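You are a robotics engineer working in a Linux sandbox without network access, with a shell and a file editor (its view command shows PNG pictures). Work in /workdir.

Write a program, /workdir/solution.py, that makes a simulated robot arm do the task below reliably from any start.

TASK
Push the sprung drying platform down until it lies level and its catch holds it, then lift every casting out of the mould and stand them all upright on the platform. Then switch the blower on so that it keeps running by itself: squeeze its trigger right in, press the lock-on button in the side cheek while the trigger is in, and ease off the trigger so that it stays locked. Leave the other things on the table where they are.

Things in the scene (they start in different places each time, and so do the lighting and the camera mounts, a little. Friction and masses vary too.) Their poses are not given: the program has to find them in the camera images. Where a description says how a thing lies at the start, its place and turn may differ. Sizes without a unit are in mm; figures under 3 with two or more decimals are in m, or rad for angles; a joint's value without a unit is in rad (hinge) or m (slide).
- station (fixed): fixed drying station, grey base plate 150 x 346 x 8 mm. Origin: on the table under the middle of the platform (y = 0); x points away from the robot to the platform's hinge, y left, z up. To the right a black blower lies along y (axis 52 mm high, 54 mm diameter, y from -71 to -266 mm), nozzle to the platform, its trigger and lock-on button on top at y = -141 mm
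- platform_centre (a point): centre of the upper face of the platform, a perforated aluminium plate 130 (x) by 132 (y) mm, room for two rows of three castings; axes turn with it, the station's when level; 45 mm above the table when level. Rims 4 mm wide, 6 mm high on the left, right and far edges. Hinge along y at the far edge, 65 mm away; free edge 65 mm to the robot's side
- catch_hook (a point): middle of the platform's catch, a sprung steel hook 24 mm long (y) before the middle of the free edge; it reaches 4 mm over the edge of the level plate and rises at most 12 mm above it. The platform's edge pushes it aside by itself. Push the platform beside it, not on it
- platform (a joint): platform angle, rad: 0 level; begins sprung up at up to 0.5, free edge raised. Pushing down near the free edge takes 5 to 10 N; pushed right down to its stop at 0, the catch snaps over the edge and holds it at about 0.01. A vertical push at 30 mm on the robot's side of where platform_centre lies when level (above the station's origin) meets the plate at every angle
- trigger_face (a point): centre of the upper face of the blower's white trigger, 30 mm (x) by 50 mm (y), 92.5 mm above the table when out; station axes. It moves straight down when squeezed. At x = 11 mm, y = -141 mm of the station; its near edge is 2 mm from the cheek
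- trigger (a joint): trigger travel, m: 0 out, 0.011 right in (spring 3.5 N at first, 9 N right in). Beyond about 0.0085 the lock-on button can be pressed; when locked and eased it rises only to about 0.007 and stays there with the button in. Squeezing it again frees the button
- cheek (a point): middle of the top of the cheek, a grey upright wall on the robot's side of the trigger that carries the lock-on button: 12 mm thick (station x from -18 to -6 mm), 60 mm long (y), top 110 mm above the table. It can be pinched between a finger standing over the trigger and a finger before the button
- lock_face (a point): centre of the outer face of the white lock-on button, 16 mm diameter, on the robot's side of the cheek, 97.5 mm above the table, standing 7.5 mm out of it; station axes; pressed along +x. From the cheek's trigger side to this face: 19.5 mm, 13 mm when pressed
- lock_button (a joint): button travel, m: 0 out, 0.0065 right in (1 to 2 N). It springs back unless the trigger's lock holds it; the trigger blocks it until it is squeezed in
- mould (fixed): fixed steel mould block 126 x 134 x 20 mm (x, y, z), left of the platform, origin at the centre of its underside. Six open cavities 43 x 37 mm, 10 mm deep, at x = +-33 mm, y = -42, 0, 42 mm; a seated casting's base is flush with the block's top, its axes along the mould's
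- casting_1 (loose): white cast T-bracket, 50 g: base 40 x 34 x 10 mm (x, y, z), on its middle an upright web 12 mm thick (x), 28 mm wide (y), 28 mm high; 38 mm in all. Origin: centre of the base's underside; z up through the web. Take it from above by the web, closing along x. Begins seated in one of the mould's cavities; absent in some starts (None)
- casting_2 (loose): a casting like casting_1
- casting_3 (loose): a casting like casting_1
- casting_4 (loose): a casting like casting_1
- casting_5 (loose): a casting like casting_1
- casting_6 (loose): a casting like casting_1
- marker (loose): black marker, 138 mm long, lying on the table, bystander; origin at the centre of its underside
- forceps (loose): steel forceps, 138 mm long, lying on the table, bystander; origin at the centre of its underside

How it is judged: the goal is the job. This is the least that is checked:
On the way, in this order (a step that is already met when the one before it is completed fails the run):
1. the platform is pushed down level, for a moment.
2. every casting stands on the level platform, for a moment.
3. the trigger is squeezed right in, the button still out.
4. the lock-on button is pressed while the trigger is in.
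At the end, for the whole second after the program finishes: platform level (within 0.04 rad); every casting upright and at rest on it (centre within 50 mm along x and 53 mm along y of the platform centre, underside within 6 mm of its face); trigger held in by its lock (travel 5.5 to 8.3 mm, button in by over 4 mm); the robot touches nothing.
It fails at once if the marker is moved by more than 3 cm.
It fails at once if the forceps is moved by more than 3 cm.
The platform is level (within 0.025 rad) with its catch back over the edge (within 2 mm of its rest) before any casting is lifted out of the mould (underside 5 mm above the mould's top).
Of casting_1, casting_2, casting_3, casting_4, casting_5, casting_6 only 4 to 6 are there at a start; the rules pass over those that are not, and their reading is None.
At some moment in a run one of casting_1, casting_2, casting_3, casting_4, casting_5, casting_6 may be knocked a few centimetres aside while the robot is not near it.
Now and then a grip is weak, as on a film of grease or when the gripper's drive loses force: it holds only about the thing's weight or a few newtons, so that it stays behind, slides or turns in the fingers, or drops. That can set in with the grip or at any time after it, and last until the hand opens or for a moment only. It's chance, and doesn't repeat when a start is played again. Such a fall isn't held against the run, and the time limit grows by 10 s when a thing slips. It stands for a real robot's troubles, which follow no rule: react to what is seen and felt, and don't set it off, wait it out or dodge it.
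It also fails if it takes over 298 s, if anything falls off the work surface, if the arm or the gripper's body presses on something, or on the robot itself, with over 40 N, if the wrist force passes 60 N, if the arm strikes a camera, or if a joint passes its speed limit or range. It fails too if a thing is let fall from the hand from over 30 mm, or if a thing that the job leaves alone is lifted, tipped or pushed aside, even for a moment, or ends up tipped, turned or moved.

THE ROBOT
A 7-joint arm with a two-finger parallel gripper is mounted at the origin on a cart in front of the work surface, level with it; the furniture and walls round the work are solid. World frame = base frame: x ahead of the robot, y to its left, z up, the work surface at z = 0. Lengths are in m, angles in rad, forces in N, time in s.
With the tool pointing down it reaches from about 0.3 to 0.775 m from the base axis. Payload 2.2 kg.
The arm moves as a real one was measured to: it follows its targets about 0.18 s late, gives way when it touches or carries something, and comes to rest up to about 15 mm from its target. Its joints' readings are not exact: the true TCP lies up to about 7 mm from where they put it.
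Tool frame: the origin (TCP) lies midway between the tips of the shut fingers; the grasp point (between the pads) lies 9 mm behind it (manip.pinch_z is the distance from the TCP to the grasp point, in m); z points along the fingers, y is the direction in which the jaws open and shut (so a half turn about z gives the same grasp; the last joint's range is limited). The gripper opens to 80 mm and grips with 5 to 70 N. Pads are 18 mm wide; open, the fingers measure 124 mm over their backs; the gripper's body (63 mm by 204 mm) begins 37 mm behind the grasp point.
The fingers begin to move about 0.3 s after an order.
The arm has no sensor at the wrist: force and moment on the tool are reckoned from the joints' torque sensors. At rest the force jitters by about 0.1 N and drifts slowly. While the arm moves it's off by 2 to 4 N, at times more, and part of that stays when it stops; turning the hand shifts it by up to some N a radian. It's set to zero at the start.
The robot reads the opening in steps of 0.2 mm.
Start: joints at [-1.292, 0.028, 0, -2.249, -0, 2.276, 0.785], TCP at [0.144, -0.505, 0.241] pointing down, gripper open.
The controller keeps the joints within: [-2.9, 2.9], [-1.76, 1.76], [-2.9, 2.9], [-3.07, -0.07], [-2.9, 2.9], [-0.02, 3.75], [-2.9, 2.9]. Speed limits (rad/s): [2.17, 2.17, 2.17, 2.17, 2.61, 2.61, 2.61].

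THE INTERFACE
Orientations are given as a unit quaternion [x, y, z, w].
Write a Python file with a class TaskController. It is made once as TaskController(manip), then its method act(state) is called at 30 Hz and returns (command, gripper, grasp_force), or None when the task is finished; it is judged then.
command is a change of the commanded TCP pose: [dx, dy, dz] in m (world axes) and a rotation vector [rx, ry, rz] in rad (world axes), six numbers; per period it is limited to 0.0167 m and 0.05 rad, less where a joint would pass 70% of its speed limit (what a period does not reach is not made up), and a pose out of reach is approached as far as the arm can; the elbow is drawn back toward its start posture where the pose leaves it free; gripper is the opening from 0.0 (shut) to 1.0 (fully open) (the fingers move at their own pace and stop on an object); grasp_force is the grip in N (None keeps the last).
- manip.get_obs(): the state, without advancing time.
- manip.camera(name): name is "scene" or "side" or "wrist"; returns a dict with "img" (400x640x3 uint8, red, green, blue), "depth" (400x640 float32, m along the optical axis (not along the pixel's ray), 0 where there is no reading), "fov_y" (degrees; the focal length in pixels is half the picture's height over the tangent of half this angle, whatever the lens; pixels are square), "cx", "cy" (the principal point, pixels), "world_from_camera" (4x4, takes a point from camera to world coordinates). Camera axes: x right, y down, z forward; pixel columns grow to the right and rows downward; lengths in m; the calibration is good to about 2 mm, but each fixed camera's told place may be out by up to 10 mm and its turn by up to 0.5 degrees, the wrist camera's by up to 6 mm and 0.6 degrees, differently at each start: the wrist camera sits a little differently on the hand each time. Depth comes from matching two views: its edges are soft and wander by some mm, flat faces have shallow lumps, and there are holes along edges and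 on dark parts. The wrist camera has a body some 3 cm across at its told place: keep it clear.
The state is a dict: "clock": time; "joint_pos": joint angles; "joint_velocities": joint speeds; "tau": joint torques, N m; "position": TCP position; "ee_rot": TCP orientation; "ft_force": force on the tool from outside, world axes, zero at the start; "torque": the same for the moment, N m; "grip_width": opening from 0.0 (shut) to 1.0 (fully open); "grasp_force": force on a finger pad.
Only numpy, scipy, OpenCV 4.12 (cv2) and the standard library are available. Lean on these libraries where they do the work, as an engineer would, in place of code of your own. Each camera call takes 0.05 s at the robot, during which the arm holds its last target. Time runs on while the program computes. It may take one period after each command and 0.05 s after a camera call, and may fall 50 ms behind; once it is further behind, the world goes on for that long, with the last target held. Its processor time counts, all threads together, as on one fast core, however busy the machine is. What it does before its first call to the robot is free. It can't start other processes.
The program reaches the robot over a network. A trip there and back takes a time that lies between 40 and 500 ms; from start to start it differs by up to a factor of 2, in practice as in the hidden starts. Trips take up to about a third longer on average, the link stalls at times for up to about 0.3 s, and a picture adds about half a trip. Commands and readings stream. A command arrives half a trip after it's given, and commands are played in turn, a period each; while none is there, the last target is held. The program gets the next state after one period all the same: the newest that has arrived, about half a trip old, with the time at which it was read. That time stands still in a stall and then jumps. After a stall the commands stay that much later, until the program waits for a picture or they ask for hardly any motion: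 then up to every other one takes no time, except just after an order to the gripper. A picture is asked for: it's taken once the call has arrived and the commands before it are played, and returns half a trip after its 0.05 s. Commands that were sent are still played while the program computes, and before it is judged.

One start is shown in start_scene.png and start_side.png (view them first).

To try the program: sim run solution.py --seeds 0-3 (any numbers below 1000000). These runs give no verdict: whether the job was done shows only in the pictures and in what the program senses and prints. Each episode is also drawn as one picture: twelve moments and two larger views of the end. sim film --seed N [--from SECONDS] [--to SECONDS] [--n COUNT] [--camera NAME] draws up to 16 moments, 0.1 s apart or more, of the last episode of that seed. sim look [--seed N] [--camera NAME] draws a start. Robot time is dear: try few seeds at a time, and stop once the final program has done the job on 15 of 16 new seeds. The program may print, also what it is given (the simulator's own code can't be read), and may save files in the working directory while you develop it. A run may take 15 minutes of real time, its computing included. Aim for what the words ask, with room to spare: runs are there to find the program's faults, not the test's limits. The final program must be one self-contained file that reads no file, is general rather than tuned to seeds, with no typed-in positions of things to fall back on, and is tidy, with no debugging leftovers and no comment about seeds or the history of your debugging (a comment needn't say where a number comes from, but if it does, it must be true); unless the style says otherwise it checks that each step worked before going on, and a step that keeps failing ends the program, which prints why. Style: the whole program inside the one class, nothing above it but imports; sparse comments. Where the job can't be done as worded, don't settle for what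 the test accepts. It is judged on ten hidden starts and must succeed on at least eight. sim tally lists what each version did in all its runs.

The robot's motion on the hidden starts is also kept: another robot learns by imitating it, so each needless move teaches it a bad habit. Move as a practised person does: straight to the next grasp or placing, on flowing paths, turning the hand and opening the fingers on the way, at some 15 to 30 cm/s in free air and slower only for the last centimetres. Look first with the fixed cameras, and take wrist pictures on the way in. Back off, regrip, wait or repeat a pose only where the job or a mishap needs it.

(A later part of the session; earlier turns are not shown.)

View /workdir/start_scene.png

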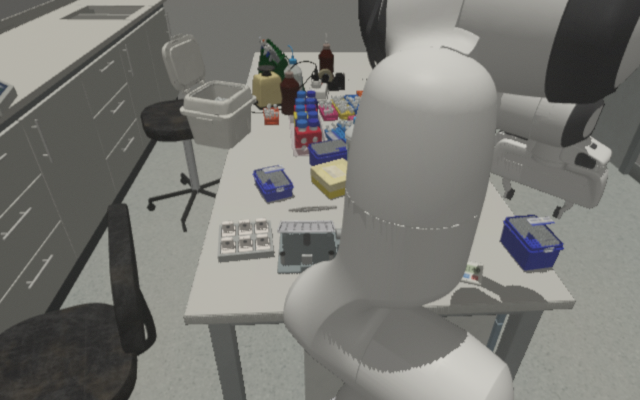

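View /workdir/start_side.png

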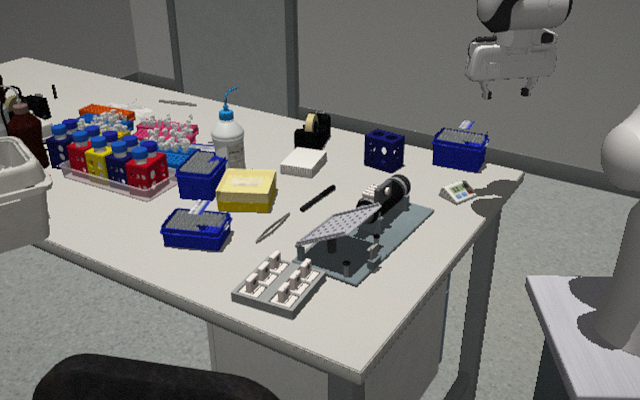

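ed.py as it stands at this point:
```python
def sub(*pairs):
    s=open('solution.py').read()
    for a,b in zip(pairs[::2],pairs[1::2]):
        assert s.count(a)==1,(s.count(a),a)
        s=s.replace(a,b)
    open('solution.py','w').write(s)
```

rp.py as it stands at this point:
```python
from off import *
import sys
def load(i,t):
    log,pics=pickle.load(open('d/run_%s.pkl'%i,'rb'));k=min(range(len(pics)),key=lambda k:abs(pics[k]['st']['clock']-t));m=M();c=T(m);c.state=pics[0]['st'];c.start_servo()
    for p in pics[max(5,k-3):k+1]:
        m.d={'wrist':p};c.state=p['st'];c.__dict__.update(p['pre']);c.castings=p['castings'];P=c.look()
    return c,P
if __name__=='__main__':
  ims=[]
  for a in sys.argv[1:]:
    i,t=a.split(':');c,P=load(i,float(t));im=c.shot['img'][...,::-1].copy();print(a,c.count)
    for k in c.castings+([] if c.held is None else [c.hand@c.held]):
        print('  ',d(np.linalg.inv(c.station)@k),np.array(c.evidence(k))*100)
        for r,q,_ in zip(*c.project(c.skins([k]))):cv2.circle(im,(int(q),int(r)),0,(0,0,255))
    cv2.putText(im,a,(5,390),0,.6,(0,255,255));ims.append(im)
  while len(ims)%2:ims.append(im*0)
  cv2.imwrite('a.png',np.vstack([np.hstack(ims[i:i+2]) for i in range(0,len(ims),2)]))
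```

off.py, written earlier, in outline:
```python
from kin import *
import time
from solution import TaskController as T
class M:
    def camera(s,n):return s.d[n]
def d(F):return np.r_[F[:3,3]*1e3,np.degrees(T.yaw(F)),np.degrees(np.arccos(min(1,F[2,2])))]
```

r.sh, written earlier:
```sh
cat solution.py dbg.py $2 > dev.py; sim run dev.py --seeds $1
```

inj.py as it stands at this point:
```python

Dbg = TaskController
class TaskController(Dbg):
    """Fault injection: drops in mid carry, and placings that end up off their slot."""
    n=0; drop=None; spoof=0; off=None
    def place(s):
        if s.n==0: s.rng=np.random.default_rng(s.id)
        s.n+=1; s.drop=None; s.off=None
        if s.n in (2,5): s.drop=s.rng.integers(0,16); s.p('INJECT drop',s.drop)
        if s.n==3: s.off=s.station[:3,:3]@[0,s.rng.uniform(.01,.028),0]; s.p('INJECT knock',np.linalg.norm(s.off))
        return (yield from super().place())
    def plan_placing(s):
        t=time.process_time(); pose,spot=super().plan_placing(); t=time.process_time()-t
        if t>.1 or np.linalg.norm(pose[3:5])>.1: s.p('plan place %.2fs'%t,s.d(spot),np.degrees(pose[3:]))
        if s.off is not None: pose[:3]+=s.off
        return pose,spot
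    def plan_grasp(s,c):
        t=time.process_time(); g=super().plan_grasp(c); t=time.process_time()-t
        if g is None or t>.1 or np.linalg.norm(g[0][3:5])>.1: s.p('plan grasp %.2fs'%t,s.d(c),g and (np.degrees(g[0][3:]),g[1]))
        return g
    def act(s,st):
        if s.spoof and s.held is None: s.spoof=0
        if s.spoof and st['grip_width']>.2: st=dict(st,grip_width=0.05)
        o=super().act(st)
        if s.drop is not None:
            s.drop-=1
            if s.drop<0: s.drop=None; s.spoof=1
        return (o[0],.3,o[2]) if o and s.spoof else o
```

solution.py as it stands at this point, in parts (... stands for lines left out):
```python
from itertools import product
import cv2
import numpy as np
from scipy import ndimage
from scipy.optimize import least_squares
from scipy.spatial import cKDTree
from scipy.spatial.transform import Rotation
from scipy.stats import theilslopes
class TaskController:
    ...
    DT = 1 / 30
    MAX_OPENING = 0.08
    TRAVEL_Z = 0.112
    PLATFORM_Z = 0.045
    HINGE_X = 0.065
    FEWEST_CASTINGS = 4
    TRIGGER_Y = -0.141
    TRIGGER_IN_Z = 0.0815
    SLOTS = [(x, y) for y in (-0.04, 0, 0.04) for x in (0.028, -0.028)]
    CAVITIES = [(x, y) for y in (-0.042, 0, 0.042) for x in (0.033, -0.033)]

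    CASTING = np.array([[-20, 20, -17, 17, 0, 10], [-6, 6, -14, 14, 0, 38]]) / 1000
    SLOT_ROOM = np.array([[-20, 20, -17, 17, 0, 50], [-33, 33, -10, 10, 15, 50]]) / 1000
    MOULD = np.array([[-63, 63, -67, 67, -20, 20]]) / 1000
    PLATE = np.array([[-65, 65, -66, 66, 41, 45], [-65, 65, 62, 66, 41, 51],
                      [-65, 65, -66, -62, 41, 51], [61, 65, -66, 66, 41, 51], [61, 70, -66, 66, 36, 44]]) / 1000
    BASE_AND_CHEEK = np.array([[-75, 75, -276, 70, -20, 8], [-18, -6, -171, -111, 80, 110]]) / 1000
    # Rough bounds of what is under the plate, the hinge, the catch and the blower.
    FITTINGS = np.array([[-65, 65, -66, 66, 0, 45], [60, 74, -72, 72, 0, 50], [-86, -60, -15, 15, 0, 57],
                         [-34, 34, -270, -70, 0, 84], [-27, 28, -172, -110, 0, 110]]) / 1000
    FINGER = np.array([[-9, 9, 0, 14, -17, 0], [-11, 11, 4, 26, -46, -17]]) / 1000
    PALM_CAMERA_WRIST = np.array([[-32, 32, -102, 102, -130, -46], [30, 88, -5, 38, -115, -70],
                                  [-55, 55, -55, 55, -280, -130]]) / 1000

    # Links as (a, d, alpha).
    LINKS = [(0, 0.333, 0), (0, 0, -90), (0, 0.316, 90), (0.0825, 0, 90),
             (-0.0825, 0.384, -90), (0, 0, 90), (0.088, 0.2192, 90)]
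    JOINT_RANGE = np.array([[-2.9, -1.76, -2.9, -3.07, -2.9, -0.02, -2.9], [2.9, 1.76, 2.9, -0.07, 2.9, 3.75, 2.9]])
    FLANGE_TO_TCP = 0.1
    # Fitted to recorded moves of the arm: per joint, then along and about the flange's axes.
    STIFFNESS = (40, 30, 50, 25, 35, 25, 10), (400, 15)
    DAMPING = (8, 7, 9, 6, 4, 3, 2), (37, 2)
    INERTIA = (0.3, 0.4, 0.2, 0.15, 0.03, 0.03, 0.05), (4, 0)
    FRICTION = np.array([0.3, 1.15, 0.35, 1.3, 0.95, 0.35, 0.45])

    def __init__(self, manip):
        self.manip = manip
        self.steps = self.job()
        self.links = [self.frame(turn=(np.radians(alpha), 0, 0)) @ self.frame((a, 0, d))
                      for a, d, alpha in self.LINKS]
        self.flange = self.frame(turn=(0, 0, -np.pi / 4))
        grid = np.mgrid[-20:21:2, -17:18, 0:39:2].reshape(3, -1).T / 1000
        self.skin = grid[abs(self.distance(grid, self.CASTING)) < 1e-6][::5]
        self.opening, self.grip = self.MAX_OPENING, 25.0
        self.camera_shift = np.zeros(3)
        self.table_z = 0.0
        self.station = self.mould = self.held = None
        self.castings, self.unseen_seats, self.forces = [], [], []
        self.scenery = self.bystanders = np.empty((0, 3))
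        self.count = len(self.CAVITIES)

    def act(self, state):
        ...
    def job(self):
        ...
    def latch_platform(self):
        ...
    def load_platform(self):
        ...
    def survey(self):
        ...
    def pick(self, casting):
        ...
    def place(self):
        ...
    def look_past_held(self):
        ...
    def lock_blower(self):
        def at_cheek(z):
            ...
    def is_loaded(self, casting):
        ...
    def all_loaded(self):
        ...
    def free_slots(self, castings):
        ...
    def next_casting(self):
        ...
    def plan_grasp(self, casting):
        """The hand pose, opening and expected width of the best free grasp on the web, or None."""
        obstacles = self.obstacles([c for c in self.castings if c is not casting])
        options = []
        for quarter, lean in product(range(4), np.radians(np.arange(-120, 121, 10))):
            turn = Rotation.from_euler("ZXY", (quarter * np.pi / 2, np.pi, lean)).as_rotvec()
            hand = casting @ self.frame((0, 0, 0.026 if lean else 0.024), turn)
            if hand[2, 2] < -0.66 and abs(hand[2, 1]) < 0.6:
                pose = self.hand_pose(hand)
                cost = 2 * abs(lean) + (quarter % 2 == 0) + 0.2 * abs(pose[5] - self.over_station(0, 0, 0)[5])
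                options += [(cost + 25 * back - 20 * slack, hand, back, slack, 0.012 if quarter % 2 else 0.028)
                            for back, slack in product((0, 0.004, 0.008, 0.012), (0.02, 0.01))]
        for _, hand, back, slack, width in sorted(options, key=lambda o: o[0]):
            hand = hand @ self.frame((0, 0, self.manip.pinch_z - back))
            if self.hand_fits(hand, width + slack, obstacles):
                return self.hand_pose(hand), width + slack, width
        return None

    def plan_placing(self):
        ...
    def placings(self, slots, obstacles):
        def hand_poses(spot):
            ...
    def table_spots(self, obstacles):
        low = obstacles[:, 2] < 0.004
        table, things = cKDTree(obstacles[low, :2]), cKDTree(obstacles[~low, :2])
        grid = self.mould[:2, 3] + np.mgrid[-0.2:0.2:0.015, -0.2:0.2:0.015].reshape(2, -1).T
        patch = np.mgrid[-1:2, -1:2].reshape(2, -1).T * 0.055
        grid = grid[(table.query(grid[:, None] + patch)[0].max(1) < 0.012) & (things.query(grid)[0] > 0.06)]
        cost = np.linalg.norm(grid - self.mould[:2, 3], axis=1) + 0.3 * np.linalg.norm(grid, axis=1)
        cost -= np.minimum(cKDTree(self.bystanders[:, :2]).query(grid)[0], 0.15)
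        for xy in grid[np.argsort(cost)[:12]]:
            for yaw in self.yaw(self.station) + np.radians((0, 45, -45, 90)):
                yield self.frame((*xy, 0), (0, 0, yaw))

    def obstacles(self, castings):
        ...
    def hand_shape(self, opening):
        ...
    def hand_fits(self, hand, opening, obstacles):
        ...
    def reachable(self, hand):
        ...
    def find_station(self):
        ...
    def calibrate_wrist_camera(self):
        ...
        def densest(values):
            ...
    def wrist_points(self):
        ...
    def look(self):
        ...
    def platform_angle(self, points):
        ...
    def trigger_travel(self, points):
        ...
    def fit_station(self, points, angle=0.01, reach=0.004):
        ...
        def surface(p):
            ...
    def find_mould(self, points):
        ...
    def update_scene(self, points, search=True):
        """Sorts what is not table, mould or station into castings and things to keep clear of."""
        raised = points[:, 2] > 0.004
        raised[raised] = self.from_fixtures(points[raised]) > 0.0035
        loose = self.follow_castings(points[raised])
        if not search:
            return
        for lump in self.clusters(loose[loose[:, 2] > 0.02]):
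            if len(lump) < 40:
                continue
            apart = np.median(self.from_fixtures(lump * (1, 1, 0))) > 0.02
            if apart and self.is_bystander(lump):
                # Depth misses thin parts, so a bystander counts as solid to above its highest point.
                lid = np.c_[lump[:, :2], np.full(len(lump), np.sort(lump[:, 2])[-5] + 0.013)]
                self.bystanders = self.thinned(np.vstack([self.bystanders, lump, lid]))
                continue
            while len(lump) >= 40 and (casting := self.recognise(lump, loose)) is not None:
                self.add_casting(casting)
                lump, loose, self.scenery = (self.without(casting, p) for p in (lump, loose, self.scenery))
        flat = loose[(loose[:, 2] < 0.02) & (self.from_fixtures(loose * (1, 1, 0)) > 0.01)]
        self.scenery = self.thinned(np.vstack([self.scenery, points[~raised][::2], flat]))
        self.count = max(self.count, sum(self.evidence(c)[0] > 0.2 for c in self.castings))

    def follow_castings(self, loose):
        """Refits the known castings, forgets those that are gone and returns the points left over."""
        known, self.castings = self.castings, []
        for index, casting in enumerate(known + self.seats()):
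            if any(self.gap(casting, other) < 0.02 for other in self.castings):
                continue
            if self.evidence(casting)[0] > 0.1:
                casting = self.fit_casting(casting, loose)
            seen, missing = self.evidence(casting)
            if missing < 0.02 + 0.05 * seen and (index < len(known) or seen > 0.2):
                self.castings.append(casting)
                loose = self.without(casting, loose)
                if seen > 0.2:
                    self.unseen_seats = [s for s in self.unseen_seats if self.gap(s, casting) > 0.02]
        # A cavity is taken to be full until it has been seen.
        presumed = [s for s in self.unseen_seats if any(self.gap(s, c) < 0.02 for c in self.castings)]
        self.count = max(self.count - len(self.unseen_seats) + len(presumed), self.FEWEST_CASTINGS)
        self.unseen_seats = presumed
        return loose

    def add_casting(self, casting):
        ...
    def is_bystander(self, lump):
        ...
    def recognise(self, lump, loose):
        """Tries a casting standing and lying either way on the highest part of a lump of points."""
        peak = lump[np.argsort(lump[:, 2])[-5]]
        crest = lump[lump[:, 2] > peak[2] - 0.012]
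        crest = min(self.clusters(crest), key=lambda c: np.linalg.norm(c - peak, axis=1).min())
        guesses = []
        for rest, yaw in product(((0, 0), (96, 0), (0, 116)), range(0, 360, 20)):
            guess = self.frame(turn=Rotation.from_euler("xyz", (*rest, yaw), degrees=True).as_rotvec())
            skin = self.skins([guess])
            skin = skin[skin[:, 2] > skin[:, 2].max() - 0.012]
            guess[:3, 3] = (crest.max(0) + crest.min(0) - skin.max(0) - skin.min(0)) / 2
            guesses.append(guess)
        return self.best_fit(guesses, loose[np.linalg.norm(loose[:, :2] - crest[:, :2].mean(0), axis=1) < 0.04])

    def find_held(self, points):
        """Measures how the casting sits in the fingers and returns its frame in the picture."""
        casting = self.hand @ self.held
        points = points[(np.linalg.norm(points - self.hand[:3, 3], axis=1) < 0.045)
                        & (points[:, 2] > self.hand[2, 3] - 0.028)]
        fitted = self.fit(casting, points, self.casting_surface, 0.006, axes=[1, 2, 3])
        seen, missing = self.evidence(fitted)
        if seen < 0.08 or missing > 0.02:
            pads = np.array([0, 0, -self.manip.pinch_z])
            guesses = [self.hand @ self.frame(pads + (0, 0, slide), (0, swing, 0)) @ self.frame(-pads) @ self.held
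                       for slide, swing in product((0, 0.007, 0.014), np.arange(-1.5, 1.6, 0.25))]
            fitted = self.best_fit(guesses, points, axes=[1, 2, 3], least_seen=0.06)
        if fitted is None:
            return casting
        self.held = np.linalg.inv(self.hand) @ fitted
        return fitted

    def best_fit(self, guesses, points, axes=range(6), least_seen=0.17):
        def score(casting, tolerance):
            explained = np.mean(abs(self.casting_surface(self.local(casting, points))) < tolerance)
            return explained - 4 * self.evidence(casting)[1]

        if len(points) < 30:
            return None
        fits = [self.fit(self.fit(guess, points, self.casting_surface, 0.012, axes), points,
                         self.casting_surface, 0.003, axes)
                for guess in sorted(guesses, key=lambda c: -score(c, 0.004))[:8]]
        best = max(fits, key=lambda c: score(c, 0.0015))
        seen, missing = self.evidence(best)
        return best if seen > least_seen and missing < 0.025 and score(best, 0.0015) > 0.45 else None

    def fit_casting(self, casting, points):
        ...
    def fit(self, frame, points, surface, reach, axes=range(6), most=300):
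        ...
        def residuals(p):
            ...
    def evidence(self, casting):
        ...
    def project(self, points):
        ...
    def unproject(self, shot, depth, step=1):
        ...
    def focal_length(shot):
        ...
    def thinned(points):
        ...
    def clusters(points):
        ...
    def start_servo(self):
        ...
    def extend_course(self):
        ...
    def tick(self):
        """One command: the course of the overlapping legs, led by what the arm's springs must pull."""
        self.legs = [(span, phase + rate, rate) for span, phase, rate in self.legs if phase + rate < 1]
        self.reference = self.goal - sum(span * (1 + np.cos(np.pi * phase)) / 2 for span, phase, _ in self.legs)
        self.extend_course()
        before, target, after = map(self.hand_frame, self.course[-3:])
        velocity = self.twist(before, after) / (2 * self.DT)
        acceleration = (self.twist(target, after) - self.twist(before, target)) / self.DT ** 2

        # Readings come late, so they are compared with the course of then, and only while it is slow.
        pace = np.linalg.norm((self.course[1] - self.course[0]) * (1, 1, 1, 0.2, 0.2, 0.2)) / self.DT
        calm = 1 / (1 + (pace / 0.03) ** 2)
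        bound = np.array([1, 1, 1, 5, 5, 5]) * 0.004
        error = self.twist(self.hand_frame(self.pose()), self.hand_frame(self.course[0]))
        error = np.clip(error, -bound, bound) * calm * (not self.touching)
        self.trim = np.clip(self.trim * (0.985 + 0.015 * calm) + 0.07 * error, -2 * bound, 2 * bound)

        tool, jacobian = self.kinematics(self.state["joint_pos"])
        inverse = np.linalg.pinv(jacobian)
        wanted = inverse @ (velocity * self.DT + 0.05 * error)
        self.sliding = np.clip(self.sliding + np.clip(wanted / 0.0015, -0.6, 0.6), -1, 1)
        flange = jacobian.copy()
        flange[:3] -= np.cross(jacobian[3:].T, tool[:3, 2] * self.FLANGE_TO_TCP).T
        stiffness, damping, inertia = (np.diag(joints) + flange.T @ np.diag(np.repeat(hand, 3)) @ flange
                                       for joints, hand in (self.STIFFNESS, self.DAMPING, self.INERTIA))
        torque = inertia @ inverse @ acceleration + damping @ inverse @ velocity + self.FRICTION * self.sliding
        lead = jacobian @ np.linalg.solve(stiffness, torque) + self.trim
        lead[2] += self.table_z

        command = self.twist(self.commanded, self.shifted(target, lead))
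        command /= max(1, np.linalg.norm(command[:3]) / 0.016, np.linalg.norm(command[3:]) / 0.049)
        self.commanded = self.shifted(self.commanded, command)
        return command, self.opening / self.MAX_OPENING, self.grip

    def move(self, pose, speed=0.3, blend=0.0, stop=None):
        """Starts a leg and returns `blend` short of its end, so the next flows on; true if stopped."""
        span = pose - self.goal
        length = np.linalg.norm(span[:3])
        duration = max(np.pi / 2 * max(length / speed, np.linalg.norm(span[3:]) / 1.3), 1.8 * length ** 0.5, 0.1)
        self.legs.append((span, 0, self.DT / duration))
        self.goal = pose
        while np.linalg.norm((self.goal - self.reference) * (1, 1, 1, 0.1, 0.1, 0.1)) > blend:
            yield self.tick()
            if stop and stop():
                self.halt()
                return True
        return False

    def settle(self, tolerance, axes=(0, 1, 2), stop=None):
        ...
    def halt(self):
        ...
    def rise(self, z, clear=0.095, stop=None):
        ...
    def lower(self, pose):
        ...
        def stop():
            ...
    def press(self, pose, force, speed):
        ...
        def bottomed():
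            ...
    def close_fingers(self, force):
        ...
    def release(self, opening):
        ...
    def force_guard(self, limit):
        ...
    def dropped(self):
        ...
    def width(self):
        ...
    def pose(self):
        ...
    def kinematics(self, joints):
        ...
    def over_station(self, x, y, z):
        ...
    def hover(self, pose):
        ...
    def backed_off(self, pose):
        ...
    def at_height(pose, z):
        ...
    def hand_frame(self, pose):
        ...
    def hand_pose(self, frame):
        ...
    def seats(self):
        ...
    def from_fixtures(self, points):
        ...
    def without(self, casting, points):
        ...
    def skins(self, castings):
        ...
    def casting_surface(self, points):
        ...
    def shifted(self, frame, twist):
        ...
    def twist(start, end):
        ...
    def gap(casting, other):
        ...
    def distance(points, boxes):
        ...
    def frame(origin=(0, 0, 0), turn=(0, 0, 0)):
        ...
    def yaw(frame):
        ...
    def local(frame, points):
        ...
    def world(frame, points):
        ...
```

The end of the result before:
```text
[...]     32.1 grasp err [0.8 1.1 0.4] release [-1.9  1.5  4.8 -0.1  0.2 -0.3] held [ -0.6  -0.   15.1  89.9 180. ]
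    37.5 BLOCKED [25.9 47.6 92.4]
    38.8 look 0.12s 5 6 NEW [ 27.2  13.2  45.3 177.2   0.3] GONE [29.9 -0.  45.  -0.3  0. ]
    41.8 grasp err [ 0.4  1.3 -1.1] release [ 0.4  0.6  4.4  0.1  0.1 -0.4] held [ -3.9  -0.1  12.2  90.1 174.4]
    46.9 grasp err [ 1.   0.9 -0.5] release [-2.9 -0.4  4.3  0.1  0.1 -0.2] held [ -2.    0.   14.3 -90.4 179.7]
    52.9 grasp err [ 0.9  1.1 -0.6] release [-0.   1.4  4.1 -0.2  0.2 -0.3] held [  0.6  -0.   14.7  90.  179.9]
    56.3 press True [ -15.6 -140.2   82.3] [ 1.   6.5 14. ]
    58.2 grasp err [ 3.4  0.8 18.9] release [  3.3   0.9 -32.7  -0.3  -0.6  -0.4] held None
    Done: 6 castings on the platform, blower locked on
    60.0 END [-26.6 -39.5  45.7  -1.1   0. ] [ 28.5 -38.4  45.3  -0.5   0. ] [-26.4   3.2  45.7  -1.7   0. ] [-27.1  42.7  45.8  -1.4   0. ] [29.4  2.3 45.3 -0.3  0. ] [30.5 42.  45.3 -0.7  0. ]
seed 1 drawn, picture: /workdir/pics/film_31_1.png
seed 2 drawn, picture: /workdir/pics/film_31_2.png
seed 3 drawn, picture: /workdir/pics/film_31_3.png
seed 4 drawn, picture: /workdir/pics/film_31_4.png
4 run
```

```bash
cd /workdir; export OMP_NUM_THREADS=1; python3 - <<'E'
from ed import sub
sub("(0, 0.004, 0.008, 0.012)","(0, 0.004, 0.008, 0.012, 0.014)")
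E
python3 - <<'E'
from rp import *
for f in sorted(glob.glob('d/run_*')):
    p=pickle.load(open(f,'rb'))[1][-1]['pre'];b=p['bystanders'];b=b[b[:,0]>.62]
    print(f,d(p['station']),d(p['mould']),[(np.round(l[:,:2].mean(0)*1e3).tolist(),round(l[:,2].max()*1e3)) for l in T.clusters(b) if len(l)>400])
c,P=load(497241,50);c.scenery=np.empty((0,3));c.castings=[]
for x in np.arange(.74,.65,-.02):
    o=[]
    for y in np.arange(-.08,-.27,-.02):
        g=c.plan_grasp(c.frame((x,y,.01),(0,0,-.7)));o.append('  none  ' if g is None else '%2.0f/%2.0f/%2.0f'%(g[0][2]*1e3,np.degrees(np.linalg.norm(g[0][3:5])),g[2]*1e3))
    print('%.2f'%x,*o)
E
sed 's/if s.n in (2,5): s.drop=s.rng.integers(0,16)/if s.n in (1,4): s.drop=s.rng.integers(3,7)/; s/if s.n==3:/if 0:/' inj.py > inj3.py; sh r.sh 14-17 inj3.py | grep -v 'grasp err\|press T' | cut -c1-240
```

```text
d/run_490239.pkl [ 560.4 -231.7    0.   -32.9    0. ] [611.7 -85.7   0.  -39.4   0. ] [([701.0, -435.0], 67), ([769.0, -264.0], 79)]
seed 14: stopped at 74.83 s: the program stopped with an error, or used up its computing time (74.83 s, 0.88 s of it while the program computed)
  peaks (forces smoothed over 0.04 s; joint_speed as a share of its limit): {'wrist_N': 23.66, 'joint_speed': 0.48}
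  printed:
    Traceback (most recent call last):
      File "/workdir/dev.py", line 969, in act
        o=super().act(st)
      File "/workdir/dev.py", line 928, in act
        pickle.dump((s.log,s.pics),open('d/run_%d.pkl'%s.id,'wb'))
        ~~~~~~~~~~~^^^^^^^^^^^^^^^^^^^^^^^^^^^^^^^^^^^^^^^^^^^^^^^
    OSError: [Errno 27] File too large
    id 523009
    8.3 INJECT drop 6
    9.0 look 0.11s 5 6 NEW GONE
    9.3 look 0.10s 6 6 NEW [-31.2  31.6  45.7 159.2   0.8] GONE
    23.7 INJECT drop 6
    24.7 look 0.11s 6 6 NEW [-76.1  92.   15.7  14.8  52.7] GONE
    24.7 SURVEY
    26.0 look 0.10s 6 6 NEW [ -83.5   89.    -0.3 -165.7    1.2] GONE [-77.   92.4  15.7  15.   52.7]
    41.0 look 0.03s 6 6 NEW [-19.1 188.6   9.8   2.4   0. ] GONE
    53.3 look 0.24s 5 6 NEW [13.8  7.  45.3  6.5  0.9] GONE [29.2  0.6 45.  -0.2  0. ]
    Done: 6 castings on the platform, blower locked on
    74.6 END [-28.4 -40.9  45.6  -0.1   0. ] [ 31.6 -40.4  45.2  -0.8   0. ] [-25.9  37.7  45.6  -1.8   0. ] [ -29.3    3.1   45.7 -179.9    0. ] [30.   0.1 45.2  0.1  0. ] [30.2 41.9 45.2  0.3  0. ]
seed 15: ran (43.55 s, 1.06 s of it while the program computed)
  peaks (forces smoothed over 0.04 s; joint_speed as a share of its limit): {'wrist_N': 23.76, 'joint_speed': 0.36}
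  printed:
    id 522964
    8.4 INJECT drop 5
    9.1 look 0.30s 4 5 NEW GONE
    9.8 look 0.20s 5 5 NEW [-32.9  39.5  45.7   0.2   0.5] GONE
    24.2 INJECT drop 4
    25.1 look 0.17s 5 5 NEW [  31.1   85.3   19.8 -166.9    0.2] GONE
    33.8 look 0.15s 4 5 NEW GONE
    36.7 look 0.04s 5 5 NEW [ 40.2 -35.4  45.2  -1.8   0. ] GONE [ 31.9 -39.1  45.4  -0.7   0. ]
    39.7 closed [ 6.5  0.9 19.2 -0.7 -1.  -0.3] 17.7
    Done: 5 castings on the platform, blower locked on
    42.0 END [-33.8  41.   45.8   0.7   0. ] [ 38.4 -34.1  45.1  -3.7   0. ] [-27.3 -40.   45.8  -0.3   0. ] [30.6  0.7 45.2  0.3  0. ] [-26.6   2.4  45.7   0.4   0. ]
seed 16: ran (38.0 s, 1.0 s of it while the program computed)
  peaks (forces smoothed over 0.04 s; joint_speed as a share of its limit): {'wrist_N': 23.09, 'joint_speed': 0.61}
  printed:
    id 524320
    7.8 INJECT drop 5
    8.5 look 0.35s 3 4 NEW GONE
    9.1 look 0.12s 4 4 NEW [-25.1  32.5  45.7  -1.5   0.5] GONE
    13.0 look 0.10s 3 4 NEW GONE
    23.9 INJECT drop 3
    24.7 look 0.10s 4 4 NEW [  29.7  140.8   18.3 -168.5   25. ] GONE
    24.7 plan grasp 0.01s [  29.7  140.8   18.3 -168.5   25. ] (array([11.5, 22.2, 63.8]), 0.032)
    25.4 plan grasp 0.01s [  28.9  141.    18.2 -169.5   24.2] (array([12.4, 20.8, 62.7]), 0.032)
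    33.8 closed [ 6.9 -2.7 17.6 -2.1 -3.3 -0.8] 17.5
    Done: 4 castings on the platform, blower locked on
    36.3 END [-27.3  34.1  45.8  -0.5   0. ] [ 27.9 -40.6  45.4  -2.9   0. ] [-28.2 -39.6  45.7  -0.1   0. ] [29.2 -2.  45.4 -1.   0. ]
seed 17: ran (63.74 s, 1.4 s of it while the program computed)
  peaks (forces smoothed over 0.04 s; joint_speed as a share of its limit): {'wrist_N': 23.53, 'joint_speed': 0.59}
  printed:
    id 498216
    8.5 INJECT drop 6
    9.2 look 0.30s 3 4 NEW GONE
    9.7 look 0.08s 4 4 NEW [-48.9  31.9  45.7  -0.9   0.5] GONE
    23.5 INJECT drop 5
    24.5 look 0.19s 4 4 NEW [  9.1 110.3   7.   -1.9   5.8] GONE
    24.5 plan grasp 0.01s [  9.1 110.3   7.   -1.9   5.8] (array([ 4.5, -3.6, 50.7]), 0.032)
    25.3 look 0.15s 4 4 NEW [  6.8 105.4   7.3  98.9  14.9] GONE [  8.9 110.    7.   -1.9   5.8]
    25.3 plan grasp 0.06s [  6.8 105.4   7.3  98.9  14.9] (array([11.7, -9.2, 61.1]), 0.048)
    27.3 closed [ 1.5  0.5 -0.5 -0.1  0.1 -0.6] 39.8
    28.5 plan grasp 0.06s [  7.9 104.2   7.   97.7  12.3] (array([ 9.7, -7.6, 60. ]), 0.048)
    28.5 plan grasp 0.06s [  8.2 103.2   6.7  97.3  10. ] (array([ 8. , -6. , 59.8]), 0.048)
    31.0 closed [ 1.3  0.8 -1.9 -0.2  0.1 -0. ] 39.8
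    32.5 SURVEY
    33.7 look 0.08s 4 4 NEW [ 10.  123.    8.9 178.7  13.2] GONE [  8.3 104.3   6.6  98.3   9.7]
    33.7 plan grasp 0.01s [ 10.  123.    8.9 178.7  13.2] (array([  7.9, -10.6,  51.7]), 0.032)
    36.9 plan place 0.04s [-152.6   83.9    0.    45.     0. ] [48.3  5.9 96.8]
    41.1 look 0.08s 3 4 NEW GONE [-152.6   83.9    0.    45.     0. ]
    41.1 SURVEY
    43.0 look 0.09s 4 4 NEW [-135.6   72.7   -0.1   42.8    1.2] GONE
    47.0 look 0.04s 3 4 NEW [ 14.9 -42.7  46.3   2.7   5.8] GONE [ 27.9 -40.   45.2  -3.4   0. ]
    58.9 closed [ 6.7  0.7 24.  -0.9 -1.  -0.6] 17.5
    Done: 4 castings on the platform, blower locked on
    61.9 END [-27.4 -40.   45.2   3.    0. ] [ 13.6 -43.5  45.1   3.2   0. ] [-27.    1.   45.5  -1.3   0. ] [29.9  0.9 45.  -2.5  0. ]
seed 14 drawn, picture: /workdir/pics/film_35_14.png
seed 15 drawn, picture: /workdir/pics/film_35_15.png
seed 16 drawn, picture: /workdir/pics/film_35_16.png
seed 17 drawn, picture: /workdir/pics/film_35_17.png
4 run
Traceback (most recent call last):
  File "<stdin>", line 3, in <module>
KeyError: 'bystanders'
```

```bash
cd /workdir; export OMP_NUM_THREADS=1; rm -f d/run_523009.pkl; python3 rp.py 498216:24.5 498216:25.3 498216:28.5 498216:33.7; python3 - <<'E'
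from rp import *
lim=np.array([2.17]*4+[2.61]*3)
for f in sorted(glob.glob('d/run_*')):
    log,pics=pickle.load(open(f,'rb'));p=pics[-1]['pre']
    if 'bystanders' not in p:continue
    b=p['bystanders'];b=b[b[:,0]>.62]
    v=np.array([abs(np.linalg.pinv(fk(l['joint_pos'])[2])@T.twist(k['cmd'],l['cmd']))*30/lim for k,l in zip(log,log[1:])]).max(1)
    print(f[6:12],d(p['mould'])[[0,1,3]],[(np.round(l[:,:2].mean(0)*1e3).tolist(),round(l[:,2].max()*1e3)) for l in T.clusters(b) if len(l)>400],'%.2f'%v.max(),(v>.55).sum(),np.array([log[i]['clock'] for i in np.where(v>.68)[0]]))
c,P=load(497241,50);c.scenery=np.empty((0,3));c.castings=[]
for x in np.arange(.74,.65,-.02):
    o=[]
    for y in np.arange(-.08,-.27,-.02):
        g=c.plan_grasp(c.frame((x,y,.01),(0,0,-.7)));o.append('  none  ' if g is None else '%2.0f/%2.0f/%2.0f'%(g[0][2]*1e3,np.degrees(np.linalg.norm(g[0][3:5])),g[2]*1e3))
    print('%.2f'%x,*o)
print([d(s)[:2] for s in c.seats()])
E
```

View /workdir/a.png

```text
498216:24.5 4
   [-60.5 189.    9.6   1.6   0. ] [0. 0.]
   [-26.5 -39.2  45.6  -0.    0. ] [7.9 0. ]
   [ 27.9 -38.4  45.    0.2   0. ] [17.5  0.7]
   [  9.1 110.3   7.   -1.9   5.8] [26.6  1.4]
498216:25.3 4
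   [-60.7 188.7   9.6   1.6   0. ] [0. 0.]
   [-26.  -39.8  45.6   0.9   0. ] [25.6  0. ]
   [ 27.7 -38.7  45.1  -1.5   0. ] [20.  0.]
   [  6.8 105.4   7.3  98.9  14.9] [18.4  1.2]
498216:28.5 4
   [-60.6 188.3   9.6   1.8   0. ] [38.4  0. ]
   [-25.6 -40.2  45.6   0.9   0. ] [0. 0.]
   [ 28.1 -39.1  45.1  -1.4   0. ] [0. 0.]
   [  7.9 104.2   7.   97.7  12.3] [19.6  1.8]
498216:33.7 4
   [-60.1 189.5   9.7  -0.1   0. ] [38.7  0. ]
   [-26.6 -39.5  45.6  -1.    0. ] [38.4  0. ]
   [ 27.6 -39.   45.2  -3.4   0. ] [21.  0.]
   [ 10.  123.    8.9 178.7  13.2] [29.9  0.9]
490239 [611.7 -85.7 -39.4] [([701.0, -435.0], 67), ([769.0, -264.0], 79)] 0.50 0 []
491535 [ 630.6 -117.7  -33.7] [([698.0, -426.0], 67), ([771.0, -262.0], 79)] 0.48 0 []
491921 [ 641.  -167.5  -39.5] [([701.0, -420.0], 67), ([772.0, -263.0], 79)] 0.57 4 []
497241 [ 676.5 -112.   -47.4] [([697.0, -427.0], 67), ([766.0, -265.0], 79)] 0.60 6 []
497399 [570.3 -80.9 -49.4] [([714.0, -400.0], 67), ([782.0, -263.0], 90)] 0.65 10 []
498216 [634.9 -87.7 -35.8] [([703.0, 171.0], 56), ([725.0, -432.0], 67), ([796.0, -268.0], 90), ([807.0, -469.0], 80)] 0.74 8 [25.8]
504997 [573.6 -54.6 -35.1] [] 0.46 0 []
508408 [ 582.1 -108.1  -29.3] [([701.0, -433.0], 67), ([760.0, -264.0], 79)] 0.48 0 []
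508746 [574.4 -81.9 -22.9] [([682.0, -408.0], 64), ([758.0, -258.0], 59)] 0.51 0 []
512220 [ 646.4 -107.   -46.9] [([698.0, -424.0], 67), ([778.0, -263.0], 79)] 0.41 0 []
514594 [ 641.1 -100.4  -50.4] [([688.0, -413.0], 66), ([766.0, -260.0], 78)] 0.49 0 []
517164 [ 619.3 -125.9  -47. ] [([708.0, 165.0], 55), ([723.0, -441.0], 67), ([795.0, -271.0], 91), ([805.0, -481.0], 87)] 0.68 3 []
517798 [ 636.5 -120.7  -47.7] [([700.0, -429.0], 67), ([780.0, -264.0], 79)] 0.40 0 []
518102 [620.1 -80.3 -32.6] [([688.0, -419.0], 66), ([762.0, -260.0], 78)] 0.56 1 []
522964 [ 616.4 -118.9  -45.2] [([686.0, -408.0], 66), ([757.0, -256.0], 60)] 0.43 0 []
524320 [635.5 -97.2 -31.8] [([708.0, -419.0], 67), ([774.0, -262.0], 79)] 1.05 27 [25.  25.1 25.1 25.2 25.2 25.2 25.3 25.3 27.4 27.5 27.5 27.5 27.6 27.6 27.6 27.7 27.7 27.7 27.8 27.8]
0.74 25/ 0/12 25/ 0/12 25/ 0/12 37/ 0/12 37/ 0/12 37/ 0/12 37/ 0/28 37/ 0/28 41/20/28   none  
0.72 25/ 0/12 25/ 0/12 25/ 0/12 37/ 0/12 37/ 0/12 37/ 0/12 37/ 0/12 37/ 0/28 37/ 0/28 41/30/12
0.70 25/ 0/12 25/ 0/12 25/ 0/12 37/ 0/12 37/ 0/12 37/ 0/12 37/ 0/12 37/ 0/12 37/ 0/12 37/ 0/12
0.68 25/ 0/12 25/ 0/12 25/ 0/12 25/ 0/12 37/ 0/12 37/ 0/12 37/ 0/12 37/ 0/12 37/ 0/12 37/ 0/12
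0.66 25/ 0/12 25/ 0/12 25/ 0/12 25/ 0/12 25/ 0/12 37/ 0/12 37/ 0/12 37/ 0/12 37/ 0/12 37/ 0/12
[array([ 667.9, -164.8]), array([ 623.3, -116.2]), array([ 698.8, -136.3]), array([654.2, -87.7]), array([ 729.8, -107.9]), array([685.1, -59.3])]
```

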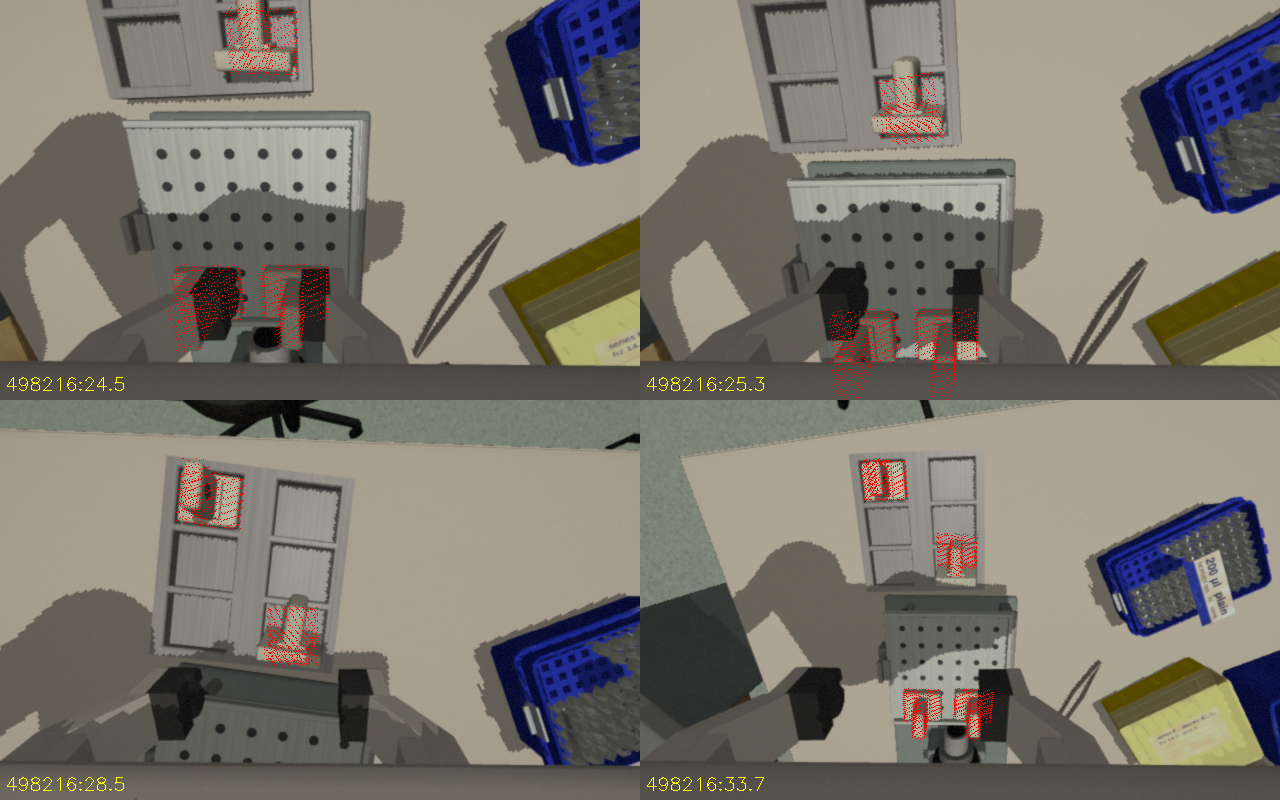

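```bash
cd /workdir; export OMP_NUM_THREADS=1; python3 - <<'E'
from ed import sub
s=open('solution.py').read()
a=s.index("        guesses = []\n");b=s.index("    def find_held")
s=s[:a]+'''        guesses = []
        for rest in ((0, 0), (60, 0), (92, 0), (0, 70), (0, 116)):
            guesses.append([])
            for yaw in range(0, 360, 20):
                guess = self.frame(turn=Rotation.from_euler("xyz", (*rest, yaw), degrees=True).as_rotvec())
                skin = self.skins([guess])
                skin = skin[skin[:, 2] > skin[:, 2].max() - 0.012]
                guess[:3, 3] = (crest.max(0) + crest.min(0) - skin.max(0) - skin.min(0)) / 2
                guesses[-1].append(guess)
        return self.best_fit(guesses, loose[np.linalg.norm(loose[:, :2] - crest[:, :2].mean(0), axis=1) < 0.035])

'''+s[b:]
open('solution.py','w').write(s)
sub("for guess in sorted(guesses, key=lambda c: -score(c, 0.004))[:8]]","for group in guesses for guess in sorted(group, key=lambda c: -score(c, 0.004))[:2]]",
"""guesses = [self.hand @ self.frame(pads + (0, 0, slide), (0, swing, 0)) @ self.frame(-pads) @ self.held
                       for slide, swing in product((0, 0.007, 0.014), np.arange(-1.5, 1.6, 0.25))]""",
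"""guesses = [[self.hand @ self.frame(pads + (0, 0, slide), (0, swing, 0)) @ self.frame(-pads) @ self.held
                        for swing in np.arange(-1.5, 1.6, 0.25)] for slide in (0, 0.006, 0.012, 0.018)]""",
"""        def score(casting, tol""","""        \"\"\"Refines the likeliest of each group of guesses; the best casting frame, or None if none fits.\"\"\"
        def score(casting, tol""",
"""            if missing < 0.02 + 0.05 * seen and (index < len(known) or seen > 0.2):
                self.castings.append(casting)
                loose = self.without(casting, loose)
""","""            rest = self.without(casting, loose)
            intruding = np.sum(self.distance(self.local(casting, rest), self.CASTING_BOUNDS) < -0.002)
            if missing < 0.02 + 0.05 * seen and intruding < 25 and (index < len(known) or seen > 0.2):
                self.castings.append(casting)
                loose = rest
""",
"    SLOT_ROOM =","    CASTING_BOUNDS = np.array([[-20, 20, -17, 17, 0, 38]]) / 1000\n    SLOT_ROOM =",
"""                # Depth misses thin parts, so a bystander counts as solid to above its highest point.
                lid = np.c_[lump[:, :2], np.full(len(lump), np.sort(lump[:, 2])[-5] + 0.013)]""",
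"""                # Depth misses thin parts, so a bystander counts as solid up to its highest point.
                lid = np.c_[lump[:, :2], np.full(len(lump), np.sort(lump[:, 2])[-5])]""",
"(0, 0.004, 0.008, 0.012, 0.014)","(0, 0.004, 0.008, 0.013)",
"""        options = []
""","""        # A bystander may be taller than its visible part: above one, the web is taken by its top.
        wary = np.vstack([obstacles, self.bystanders + (0, 0, 0.035)])
        options = []
""",
"width + slack, obstacles):","width + slack, wary if back < 0.01 else obstacles):",
"""np.linalg.norm(command[3:]) / 0.049)""","""np.linalg.norm(command[3:]) / 0.049,
                       np.max(abs(inverse @ command) / (0.58 * self.JOINT_SPEED * self.DT)))""",
"    FLANGE_TO_TCP","    JOINT_SPEED = np.array([2.17, 2.17, 2.17, 2.17, 2.61, 2.61, 2.61])\n    FLANGE_TO_TCP",
"""        duration = max(np.pi / 2 * max(length / speed, np.linalg.norm(span[3:]) / 1.3), 1.8 * length ** 0.5, 0.1)
""","""        turn = np.linalg.norm(span[3:] * (2, 2, 1))
        duration = max(np.pi / 2 * max(length / speed, turn / 1.3), 1.8 * length ** 0.5, 0.1)
""",
"-2 * bound, 2 * bound)","-3 * bound, 3 * bound)")
E
time python3 rp.py 498216:24.5 498216:25.3 498216:28.5 498216:33.7 517164:16.2 524320:24.7 498216:47 522964:33.8; cat > all.py <<'E'
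from off import *
import sys
for f in sorted(glob.glob('d/run_*')):
    log,pics=pickle.load(open(f,'rb'))
    if 'bystanders' not in pics[-1]['pre']:continue
    m=M();c=T(m);c.state=pics[0]['st'];c.start_servo();ts=[]
    for p in pics[5:]:
        m.d={'wrist':p};c.state=p['st'];c.__dict__.update(p['pre']);old=c.castings=p['castings'];t=time.process_time();c.look();t=time.process_time()-t;ts.append(t)
        D=lambda k:d(np.linalg.inv(c.station)@k)
        new=[D(k) for k in c.castings if not any(c.gap(k,o)<.005 for o in old)];gone=[D(k) for k in old if not any(c.gap(k,o)<.005 for o in c.castings)]
        if gone or(t>.1 and not new):print(f[6:12],'%.1f %.2f'%(p['st']['clock'],t),*new,'GONE',*gone)
print(np.median(ts))
E
python3 all.py
```

View /workdir/a.png

```text
498216:24.5 4
   [-60.5 189.    9.6   1.6   0. ] [0. 0.]
   [-26.5 -39.2  45.6  -0.    0. ] [7.9 0. ]
   [ 27.9 -38.4  45.    0.2   0. ] [17.5  0.7]
   [  9.1 110.3   7.   -1.9   5.8] [26.6  1.4]
498216:25.3 4
   [-60.7 188.7   9.6   1.6   0. ] [0. 0.]
   [-26.  -39.8  45.6   0.9   0. ] [25.6  0. ]
   [ 27.7 -38.7  45.1  -1.5   0. ] [20.  0.]
   [  8.5  94.1  26.  178.7  75.2] [34.5  0. ]
498216:28.5 4
   [-60.6 188.3   9.6   1.8   0. ] [38.4  0. ]
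   [-25.6 -40.2  45.6   0.9   0. ] [0. 0.]
   [ 28.1 -39.1  45.1  -1.4   0. ] [0. 0.]
   [  9.5  94.1  26.1 178.7  75.4] [28.2  0. ]
498216:33.7 4
   [-60.1 189.5   9.7  -0.1   0. ] [38.7  0. ]
   [-26.6 -39.5  45.6  -1.    0. ] [38.4  0. ]
   [ 27.6 -39.   45.2  -3.4   0. ] [21.  0.]
   [ 10.  123.    8.9 178.7  13.2] [29.9  0.9]
517164:16.2 4
   [-10.8 143.8  10.   -9.8   0. ] [30.6  0. ]
   [-75.1 154.2   9.9  -7.2   0. ] [36.3  0. ]
   [-25.9 -39.2  45.8  -0.6   0. ] [39.1  0. ]
   [-12.3  22.7  63.8 -35.3  96.7] [35.9  0. ]
524320:24.7 4
   [-26.9  32.9  45.5  -0.5   0. ] [16.1  0. ]
   [ 28.9 -39.5  45.   -0.6   0. ] [15.2  0. ]
   [-28.7 -40.   45.    0.2   0. ] [8.4 0. ]
   [  29.7  140.8   18.3 -168.5   25. ] [35.4  0. ]
498216:47 4
   [-60.  186.6   9.6   2.8   0. ] [0. 0.]
   [-26.7 -39.1  45.7   1.1   0. ] [3.9 0. ]
   [ 14.9 -42.7  46.3   2.7   5.8] [14.2  0.5]
   [-63.   26.6  96.9  12.3   1.3] [23.3  0. ]
522964:33.8 5
   [-32.8  40.6  45.8   1.    0. ] [7.5 0. ]
   [ 32.1 -39.5  45.4  -0.5   0. ] [4.9 0. ]
   [-28.  -40.5  45.    0.2   0. ] [3.7 0. ]
   [30.1  1.1 45.2 -1.   0. ] [37.  0.]
   [-24.3  54.8  97.9  -1.1   1.2] [25.   0.2]
490239 8.8 0.11 GONE
491535 22.8 0.10 [ 30.7 -18.6  45.3 179.6   0.6] GONE [ 27.4 -40.9  45.    0.1   0. ]
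491921 20.9 0.11 GONE
491921 26.6 0.11 GONE
491921 29.6 0.35 [ -24.3  -21.2   45.7 -179.1    0.9] [ 38.9   9.1  64.   -1.  121.3] [ 29.4  84.8  19.8 179.9   8.6] GONE [-27.9 -40.4  45.    0.1   0. ] [32.3  1.1 45.4  0.3  0. ]
491921 30.3 0.10 GONE [ 29.7 -39.9  45.4   0.3   0. ]
491921 32.4 0.12 [ 20.2 -20.2  45.3 168.7   1. ] GONE [ 30.2 -40.6  45.4   0.4   0. ]
497241 30.9 0.11 GONE
497241 38.8 0.12 [  27.9   13.4   45.3 -179.9    0.5] GONE [29.9 -0.  45.  -0.3  0. ]
497399 8.9 0.10 GONE
497399 29.9 0.11 GONE [-28.    0.6  45.   -0.1   0. ]
498216 9.2 0.38 GONE
498216 25.3 0.12 [  8.5  94.1  26.  178.7  75.2] GONE [  8.9 110.    7.   -1.9   5.8]
498216 28.5 0.11 [  9.5  94.1  26.1 178.7  75.4] GONE [  7.1 105.1   7.3  98.9  14.9]
498216 28.5 0.11 [  7.8  93.9  26.  178.6  75.2] GONE [  8.  104.2   7.   97.6  12.3]
498216 32.5 0.11 [  8.4  94.3  25.9 179.7  75. ] GONE [  8.2 103.2   6.7  97.2  10. ]
498216 33.7 0.11 [ 10.  123.    8.9 178.7  13.2] GONE [  8.3 104.3   6.6  98.3   9.7]
498216 41.1 0.10 GONE [-152.6   83.9    0.    45.     0. ]
498216 47.0 0.03 [ 14.9 -42.7  46.3   2.7   5.8] GONE [ 27.9 -40.   45.2  -3.4   0. ]
504997 26.3 0.11 [ 40.4 -31.3  45.1 177.7   1. ] GONE [ 28.5 -41.3  45.    0.    0. ]
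508408 33.2 0.12 [  28.6   25.8   45.1 -179.8    0.1] GONE [27.9  0.1 45.  -0.   0. ]
508746 42.8 0.11 [-6.  42.8 45.5 -5.   0.7] GONE [31.1 41.1 45.2 -0.7  0. ]
514594 19.7 0.10 [ 29.3 -12.6  45.3   0.3   0.8] GONE [ 28.7 -40.7  45.   -0.1   0. ]
514594 27.3 0.11 [ 27.8 -13.4  45.4  -1.7   0.2] GONE [ 28.7 -40.   45.   -0.3   0. ]
517164 25.1 0.11 [-174.7  147.9   -0.2  177.7    0.4] GONE [-172.6  134.4    0.     0.     0. ]
518102 26.0 0.09 GONE [-27.9 -40.3  45.    0.1   0. ]
522964 9.1 0.36 GONE
522964 33.8 0.18 GONE
522964 36.7 0.03 [ 40.2 -35.4  45.2  -1.8   0. ] GONE [ 31.9 -39.1  45.4  -0.7   0. ]
524320 8.5 0.39 GONE
524320 13.0 0.10 GONE
524320 28.0 0.11 GONE
0.03905301500000036

real	0m3.407s
user	0m3.227s
sys	0m0.164s
```

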